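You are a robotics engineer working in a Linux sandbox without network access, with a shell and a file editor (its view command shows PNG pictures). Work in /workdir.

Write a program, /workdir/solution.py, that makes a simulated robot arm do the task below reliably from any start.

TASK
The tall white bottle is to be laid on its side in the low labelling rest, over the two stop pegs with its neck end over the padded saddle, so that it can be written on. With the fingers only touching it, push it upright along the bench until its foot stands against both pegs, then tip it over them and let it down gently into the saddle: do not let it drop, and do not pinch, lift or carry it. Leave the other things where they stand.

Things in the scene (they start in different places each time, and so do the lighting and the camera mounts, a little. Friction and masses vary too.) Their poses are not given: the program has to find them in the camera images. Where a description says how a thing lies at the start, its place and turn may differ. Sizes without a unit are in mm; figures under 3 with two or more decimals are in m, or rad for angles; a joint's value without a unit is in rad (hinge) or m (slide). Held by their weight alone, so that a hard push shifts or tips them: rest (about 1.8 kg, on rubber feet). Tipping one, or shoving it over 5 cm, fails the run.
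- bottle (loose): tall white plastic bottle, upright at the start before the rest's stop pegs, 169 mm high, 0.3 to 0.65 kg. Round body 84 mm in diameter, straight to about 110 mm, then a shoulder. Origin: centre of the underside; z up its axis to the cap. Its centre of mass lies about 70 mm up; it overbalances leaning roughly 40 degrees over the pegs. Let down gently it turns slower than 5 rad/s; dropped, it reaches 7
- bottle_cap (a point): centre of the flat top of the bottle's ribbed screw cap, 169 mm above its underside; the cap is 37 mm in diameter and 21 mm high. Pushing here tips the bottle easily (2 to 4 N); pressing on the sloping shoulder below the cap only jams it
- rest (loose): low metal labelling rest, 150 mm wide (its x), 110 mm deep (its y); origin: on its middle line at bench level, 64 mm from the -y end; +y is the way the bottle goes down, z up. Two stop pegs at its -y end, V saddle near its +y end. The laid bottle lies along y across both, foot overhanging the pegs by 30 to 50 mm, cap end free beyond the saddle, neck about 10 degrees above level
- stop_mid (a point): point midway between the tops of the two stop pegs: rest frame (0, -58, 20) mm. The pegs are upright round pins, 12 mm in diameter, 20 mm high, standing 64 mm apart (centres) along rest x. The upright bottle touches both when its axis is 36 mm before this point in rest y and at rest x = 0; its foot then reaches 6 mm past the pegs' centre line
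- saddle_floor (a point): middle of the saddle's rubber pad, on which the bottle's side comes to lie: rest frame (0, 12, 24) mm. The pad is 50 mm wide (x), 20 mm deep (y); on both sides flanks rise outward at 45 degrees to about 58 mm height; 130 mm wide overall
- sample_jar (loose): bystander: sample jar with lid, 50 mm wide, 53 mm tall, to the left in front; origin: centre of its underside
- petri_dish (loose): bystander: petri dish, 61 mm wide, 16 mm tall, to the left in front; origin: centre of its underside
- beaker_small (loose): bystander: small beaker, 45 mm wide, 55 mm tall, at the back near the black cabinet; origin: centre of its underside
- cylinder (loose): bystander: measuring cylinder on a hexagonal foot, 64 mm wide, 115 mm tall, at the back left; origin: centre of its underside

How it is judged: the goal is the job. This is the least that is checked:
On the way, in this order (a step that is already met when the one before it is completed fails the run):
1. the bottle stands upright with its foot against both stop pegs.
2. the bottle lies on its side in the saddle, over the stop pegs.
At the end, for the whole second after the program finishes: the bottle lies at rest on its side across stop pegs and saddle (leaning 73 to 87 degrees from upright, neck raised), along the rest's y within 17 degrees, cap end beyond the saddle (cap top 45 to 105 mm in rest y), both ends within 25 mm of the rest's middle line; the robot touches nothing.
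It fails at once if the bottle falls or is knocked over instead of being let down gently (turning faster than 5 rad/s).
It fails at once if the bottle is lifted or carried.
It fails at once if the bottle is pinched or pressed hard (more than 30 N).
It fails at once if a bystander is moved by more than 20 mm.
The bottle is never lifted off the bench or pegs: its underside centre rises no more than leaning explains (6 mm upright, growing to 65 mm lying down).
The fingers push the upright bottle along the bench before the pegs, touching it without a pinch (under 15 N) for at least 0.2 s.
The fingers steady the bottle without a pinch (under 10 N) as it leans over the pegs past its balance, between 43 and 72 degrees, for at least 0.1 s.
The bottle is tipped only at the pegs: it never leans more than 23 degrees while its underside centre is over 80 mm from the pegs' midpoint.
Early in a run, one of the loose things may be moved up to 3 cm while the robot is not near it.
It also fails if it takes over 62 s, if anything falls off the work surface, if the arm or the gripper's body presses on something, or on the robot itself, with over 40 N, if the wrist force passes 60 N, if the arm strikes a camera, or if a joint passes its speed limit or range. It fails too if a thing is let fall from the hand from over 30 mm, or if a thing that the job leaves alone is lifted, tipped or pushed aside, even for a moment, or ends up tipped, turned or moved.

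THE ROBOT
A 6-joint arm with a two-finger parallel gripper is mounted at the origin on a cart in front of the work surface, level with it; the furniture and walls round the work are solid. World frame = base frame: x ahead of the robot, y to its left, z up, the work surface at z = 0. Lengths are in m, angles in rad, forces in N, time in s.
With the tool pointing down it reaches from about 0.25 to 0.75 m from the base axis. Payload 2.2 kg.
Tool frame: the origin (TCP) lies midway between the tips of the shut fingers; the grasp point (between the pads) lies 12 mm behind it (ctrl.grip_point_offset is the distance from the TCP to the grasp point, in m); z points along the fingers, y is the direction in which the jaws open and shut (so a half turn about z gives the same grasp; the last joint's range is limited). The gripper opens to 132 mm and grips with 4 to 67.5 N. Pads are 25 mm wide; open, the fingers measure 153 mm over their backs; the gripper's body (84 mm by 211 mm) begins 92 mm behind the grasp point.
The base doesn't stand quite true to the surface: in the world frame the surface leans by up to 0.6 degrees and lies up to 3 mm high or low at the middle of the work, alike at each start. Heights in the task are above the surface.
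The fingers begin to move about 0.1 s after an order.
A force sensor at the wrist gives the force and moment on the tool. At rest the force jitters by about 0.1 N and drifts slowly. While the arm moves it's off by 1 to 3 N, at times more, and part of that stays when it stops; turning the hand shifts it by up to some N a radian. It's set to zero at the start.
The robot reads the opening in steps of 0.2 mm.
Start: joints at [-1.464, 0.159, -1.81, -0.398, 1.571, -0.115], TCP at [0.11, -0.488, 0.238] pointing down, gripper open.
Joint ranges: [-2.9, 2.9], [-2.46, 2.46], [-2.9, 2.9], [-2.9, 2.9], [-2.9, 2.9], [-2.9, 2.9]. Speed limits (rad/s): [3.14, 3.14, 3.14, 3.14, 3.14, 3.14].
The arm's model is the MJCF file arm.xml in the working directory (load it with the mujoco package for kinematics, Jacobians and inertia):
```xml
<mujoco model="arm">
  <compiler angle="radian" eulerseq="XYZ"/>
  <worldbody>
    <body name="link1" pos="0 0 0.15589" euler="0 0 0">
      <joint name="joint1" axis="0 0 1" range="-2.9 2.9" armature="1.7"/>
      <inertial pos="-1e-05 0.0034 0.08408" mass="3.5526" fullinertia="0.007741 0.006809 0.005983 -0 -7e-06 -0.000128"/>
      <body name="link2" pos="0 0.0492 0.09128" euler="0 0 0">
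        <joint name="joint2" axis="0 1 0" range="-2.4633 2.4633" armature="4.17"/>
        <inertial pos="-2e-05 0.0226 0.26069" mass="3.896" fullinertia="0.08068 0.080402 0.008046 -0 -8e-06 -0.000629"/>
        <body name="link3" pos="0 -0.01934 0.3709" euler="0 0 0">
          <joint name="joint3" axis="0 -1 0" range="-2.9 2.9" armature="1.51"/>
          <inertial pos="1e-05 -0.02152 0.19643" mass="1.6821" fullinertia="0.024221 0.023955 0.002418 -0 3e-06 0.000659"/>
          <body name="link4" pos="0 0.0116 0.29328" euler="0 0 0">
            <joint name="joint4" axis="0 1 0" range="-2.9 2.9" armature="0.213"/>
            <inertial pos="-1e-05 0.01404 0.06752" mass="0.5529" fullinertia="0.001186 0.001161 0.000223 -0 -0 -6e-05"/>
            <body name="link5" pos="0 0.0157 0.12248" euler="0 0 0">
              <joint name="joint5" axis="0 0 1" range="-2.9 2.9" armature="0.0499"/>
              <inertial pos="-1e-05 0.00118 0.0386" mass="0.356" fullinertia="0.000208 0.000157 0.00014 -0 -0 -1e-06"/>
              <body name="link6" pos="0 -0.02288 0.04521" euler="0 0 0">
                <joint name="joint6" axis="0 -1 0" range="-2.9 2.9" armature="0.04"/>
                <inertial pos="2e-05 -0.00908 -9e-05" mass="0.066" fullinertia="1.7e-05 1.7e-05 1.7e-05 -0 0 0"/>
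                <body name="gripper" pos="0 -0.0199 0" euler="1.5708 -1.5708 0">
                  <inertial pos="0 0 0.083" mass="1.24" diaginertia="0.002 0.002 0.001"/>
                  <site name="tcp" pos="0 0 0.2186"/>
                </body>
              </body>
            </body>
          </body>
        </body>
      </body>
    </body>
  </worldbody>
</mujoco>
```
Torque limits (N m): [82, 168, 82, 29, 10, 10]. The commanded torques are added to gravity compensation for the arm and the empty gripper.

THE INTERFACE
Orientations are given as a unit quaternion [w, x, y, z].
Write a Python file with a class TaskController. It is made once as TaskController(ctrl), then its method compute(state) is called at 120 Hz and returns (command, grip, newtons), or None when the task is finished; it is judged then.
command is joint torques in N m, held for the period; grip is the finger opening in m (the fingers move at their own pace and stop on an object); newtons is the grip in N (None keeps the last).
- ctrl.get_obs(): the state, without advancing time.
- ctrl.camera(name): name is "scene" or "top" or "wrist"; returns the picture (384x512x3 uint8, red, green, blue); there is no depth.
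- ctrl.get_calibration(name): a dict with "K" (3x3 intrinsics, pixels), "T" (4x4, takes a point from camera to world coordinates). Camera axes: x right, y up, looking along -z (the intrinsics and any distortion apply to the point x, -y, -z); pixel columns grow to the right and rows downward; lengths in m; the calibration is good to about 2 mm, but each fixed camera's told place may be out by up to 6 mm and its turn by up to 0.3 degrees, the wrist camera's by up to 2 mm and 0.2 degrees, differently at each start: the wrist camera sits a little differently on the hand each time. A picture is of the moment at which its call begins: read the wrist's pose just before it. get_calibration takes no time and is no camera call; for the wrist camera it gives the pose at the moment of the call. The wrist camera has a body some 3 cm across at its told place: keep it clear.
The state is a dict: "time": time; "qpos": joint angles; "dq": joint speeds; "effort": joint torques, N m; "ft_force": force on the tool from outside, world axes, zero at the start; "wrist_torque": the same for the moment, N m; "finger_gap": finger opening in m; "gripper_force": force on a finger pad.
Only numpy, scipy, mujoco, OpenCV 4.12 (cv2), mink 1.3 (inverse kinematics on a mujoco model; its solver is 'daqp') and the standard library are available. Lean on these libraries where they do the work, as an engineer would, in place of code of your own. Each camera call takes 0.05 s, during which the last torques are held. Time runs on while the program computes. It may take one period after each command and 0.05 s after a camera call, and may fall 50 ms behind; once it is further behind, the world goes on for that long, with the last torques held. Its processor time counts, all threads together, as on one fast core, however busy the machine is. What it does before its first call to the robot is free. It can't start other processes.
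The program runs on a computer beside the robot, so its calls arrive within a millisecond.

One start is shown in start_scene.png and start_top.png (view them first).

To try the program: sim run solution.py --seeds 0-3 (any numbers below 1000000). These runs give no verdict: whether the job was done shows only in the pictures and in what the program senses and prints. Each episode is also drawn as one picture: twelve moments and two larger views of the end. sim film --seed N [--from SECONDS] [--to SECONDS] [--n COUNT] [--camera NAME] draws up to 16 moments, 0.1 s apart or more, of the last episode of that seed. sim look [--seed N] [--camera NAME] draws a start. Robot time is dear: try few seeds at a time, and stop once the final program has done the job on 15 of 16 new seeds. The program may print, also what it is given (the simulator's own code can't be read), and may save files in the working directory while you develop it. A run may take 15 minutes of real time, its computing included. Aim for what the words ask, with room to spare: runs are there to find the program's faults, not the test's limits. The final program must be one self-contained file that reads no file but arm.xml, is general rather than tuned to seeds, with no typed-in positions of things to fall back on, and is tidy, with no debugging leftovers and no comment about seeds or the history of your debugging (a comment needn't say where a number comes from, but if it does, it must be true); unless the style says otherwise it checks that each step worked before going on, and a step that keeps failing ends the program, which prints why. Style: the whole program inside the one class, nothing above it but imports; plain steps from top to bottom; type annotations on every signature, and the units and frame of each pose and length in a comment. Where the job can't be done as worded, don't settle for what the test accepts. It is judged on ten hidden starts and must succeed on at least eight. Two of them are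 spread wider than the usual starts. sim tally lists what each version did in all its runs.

```bash
cd /workdir; ls -la; cat arm.xml; sim --help; nproc; python -c "import mujoco; print(mujoco.__version__)"
```

View /workdir/start_scene.png

View /workdir/start_top.png

```text
total 512
drwxr-xr-x  3 agent agent   4096 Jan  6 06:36 .
drwxr-xr-x 23 root  root    4096 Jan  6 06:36 ..
-rw-r--r--  1 agent agent   2059 Jan  1  1970 arm.xml
drwxr-xr-x  2 agent agent   4096 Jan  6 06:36 pics
-rw-r--r--  1 agent agent 261227 Jan  1  1970 start_scene.png
-rw-r--r--  1 agent agent 243842 Jan  1  1970 start_top.png
<mujoco model="arm">
  <compiler angle="radian" eulerseq="XYZ"/>
  <worldbody>
    <body name="link1" pos="0 0 0.15589" euler="0 0 0">
      <joint name="joint1" axis="0 0 1" range="-2.9 2.9" armature="1.7"/>
      <inertial pos="-1e-05 0.0034 0.08408" mass="3.5526" fullinertia="0.007741 0.006809 0.005983 -0 -7e-06 -0.000128"/>
      <body name="link2" pos="0 0.0492 0.09128" euler="0 0 0">
        <joint name="joint2" axis="0 1 0" range="-2.4633 2.4633" armature="4.17"/>
        <inertial pos="-2e-05 0.0226 0.26069" mass="3.896" fullinertia="0.08068 0.080402 0.008046 -0 -8e-06 -0.000629"/>
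        <body name="link3" pos="0 -0.01934 0.3709" euler="0 0 0">
          <joint name="joint3" axis="0 -1 0" range="-2.9 2.9" armature="1.51"/>
          <inertial pos="1e-05 -0.02152 0.19643" mass="1.6821" fullinertia="0.024221 0.023955 0.002418 -0 3e-06 0.000659"/>
          <body name="link4" pos="0 0.0116 0.29328" euler="0 0 0">
            <joint name="joint4" axis="0 1 0" range="-2.9 2.9" armature="0.213"/>
            <inertial pos="-1e-05 0.01404 0.06752" mass="0.5529" fullinertia="0.001186 0.001161 0.000223 -0 -0 -6e-05"/>
            <body name="link5" pos="0 0.0157 0.12248" euler="0 0 0">
              <joint name="joint5" axis="0 0 1" range="-2.9 2.9" armature="0.0499"/>
              <inertial pos="-1e-05 0.00118 0.0386" mass="0.356" fullinertia="0.000208 0.000157 0.00014 -0 -0 -1e-06"/>
              <body name="link6" pos="0 -0.02288 0.04521" euler="0 0 0">
                <joint name="joint6" axis="0 -1 0" range="-2.9 2.9" armature="0.04"/>
                <inertial pos="2e-05 -0.00908 -9e-05" mass="0.066" fullinertia="1.7e-05 1.7e-05 1.7e-05 -0 0 0"/>
                <body name="gripper" pos="0 -0.0199 0" euler="1.5708 -1.5708 0">
                  <inertial pos="0 0 0.083" mass="1.24" diaginertia="0.002 0.002 0.001"/>
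                  <site name="tcp" pos="0 0 0.2186"/>
                </body>
              </body>
            </body>
          </body>
        </body>
      </body>
    </body>
  </worldbody>
</mujoco>usage: sim [-h] {run,look,film,tally} ...

positional arguments:
  {run,look,film,tally}

options:
  -h, --help            show this help message and exit
4
3.10.0
```

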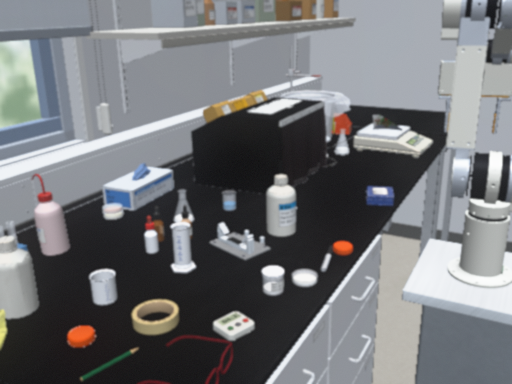

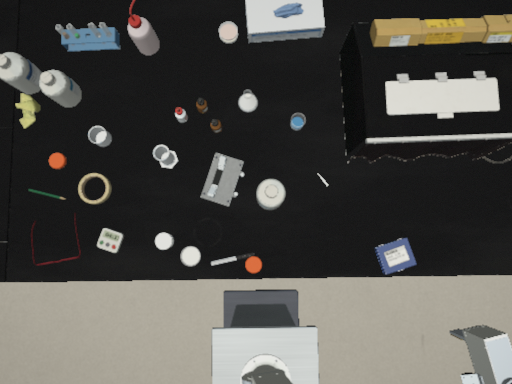

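```bash
cd /workdir; sim run --help; sim look --help; sim film --help; sim tally --help; ls pics; for s in 0 1 2 3 4 5; do sim look --seed $s --camera top; done; sim look --seed 0 --camera wrist; sim look --seed 0; ls pics
```

```text
usage: sim run [-h] [--seeds SEEDS] [--film] program

positional arguments:
  program

options:
  -h, --help     show this help message and exit
  --seeds SEEDS
  --film
usage: sim look [-h] [--seed SEED] [--camera CAMERA]

options:
  -h, --help       show this help message and exit
  --seed SEED
  --camera CAMERA
usage: sim film [-h] [--seed SEED] [--from START] [--to STOP] [--n N]
                [--camera CAMERA]

options:
  -h, --help       show this help message and exit
  --seed SEED
  --from START
  --to STOP
  --n N
  --camera CAMERA
usage: sim tally [-h] [program]

positional arguments:
  program

options:
  -h, --help  show this help message and exit
picture: /workdir/pics/look_1.png
picture: /workdir/pics/look_2.png
picture: /workdir/pics/look_3.png
picture: /workdir/pics/look_4.png
picture: /workdir/pics/look_5.png
picture: /workdir/pics/look_6.png
picture: /workdir/pics/look_7.png
picture: /workdir/pics/look_8.png
look_1.png
look_2.png
look_3.png
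look_4.png
look_5.png
look_6.png
look_7.png
look_8.png
```

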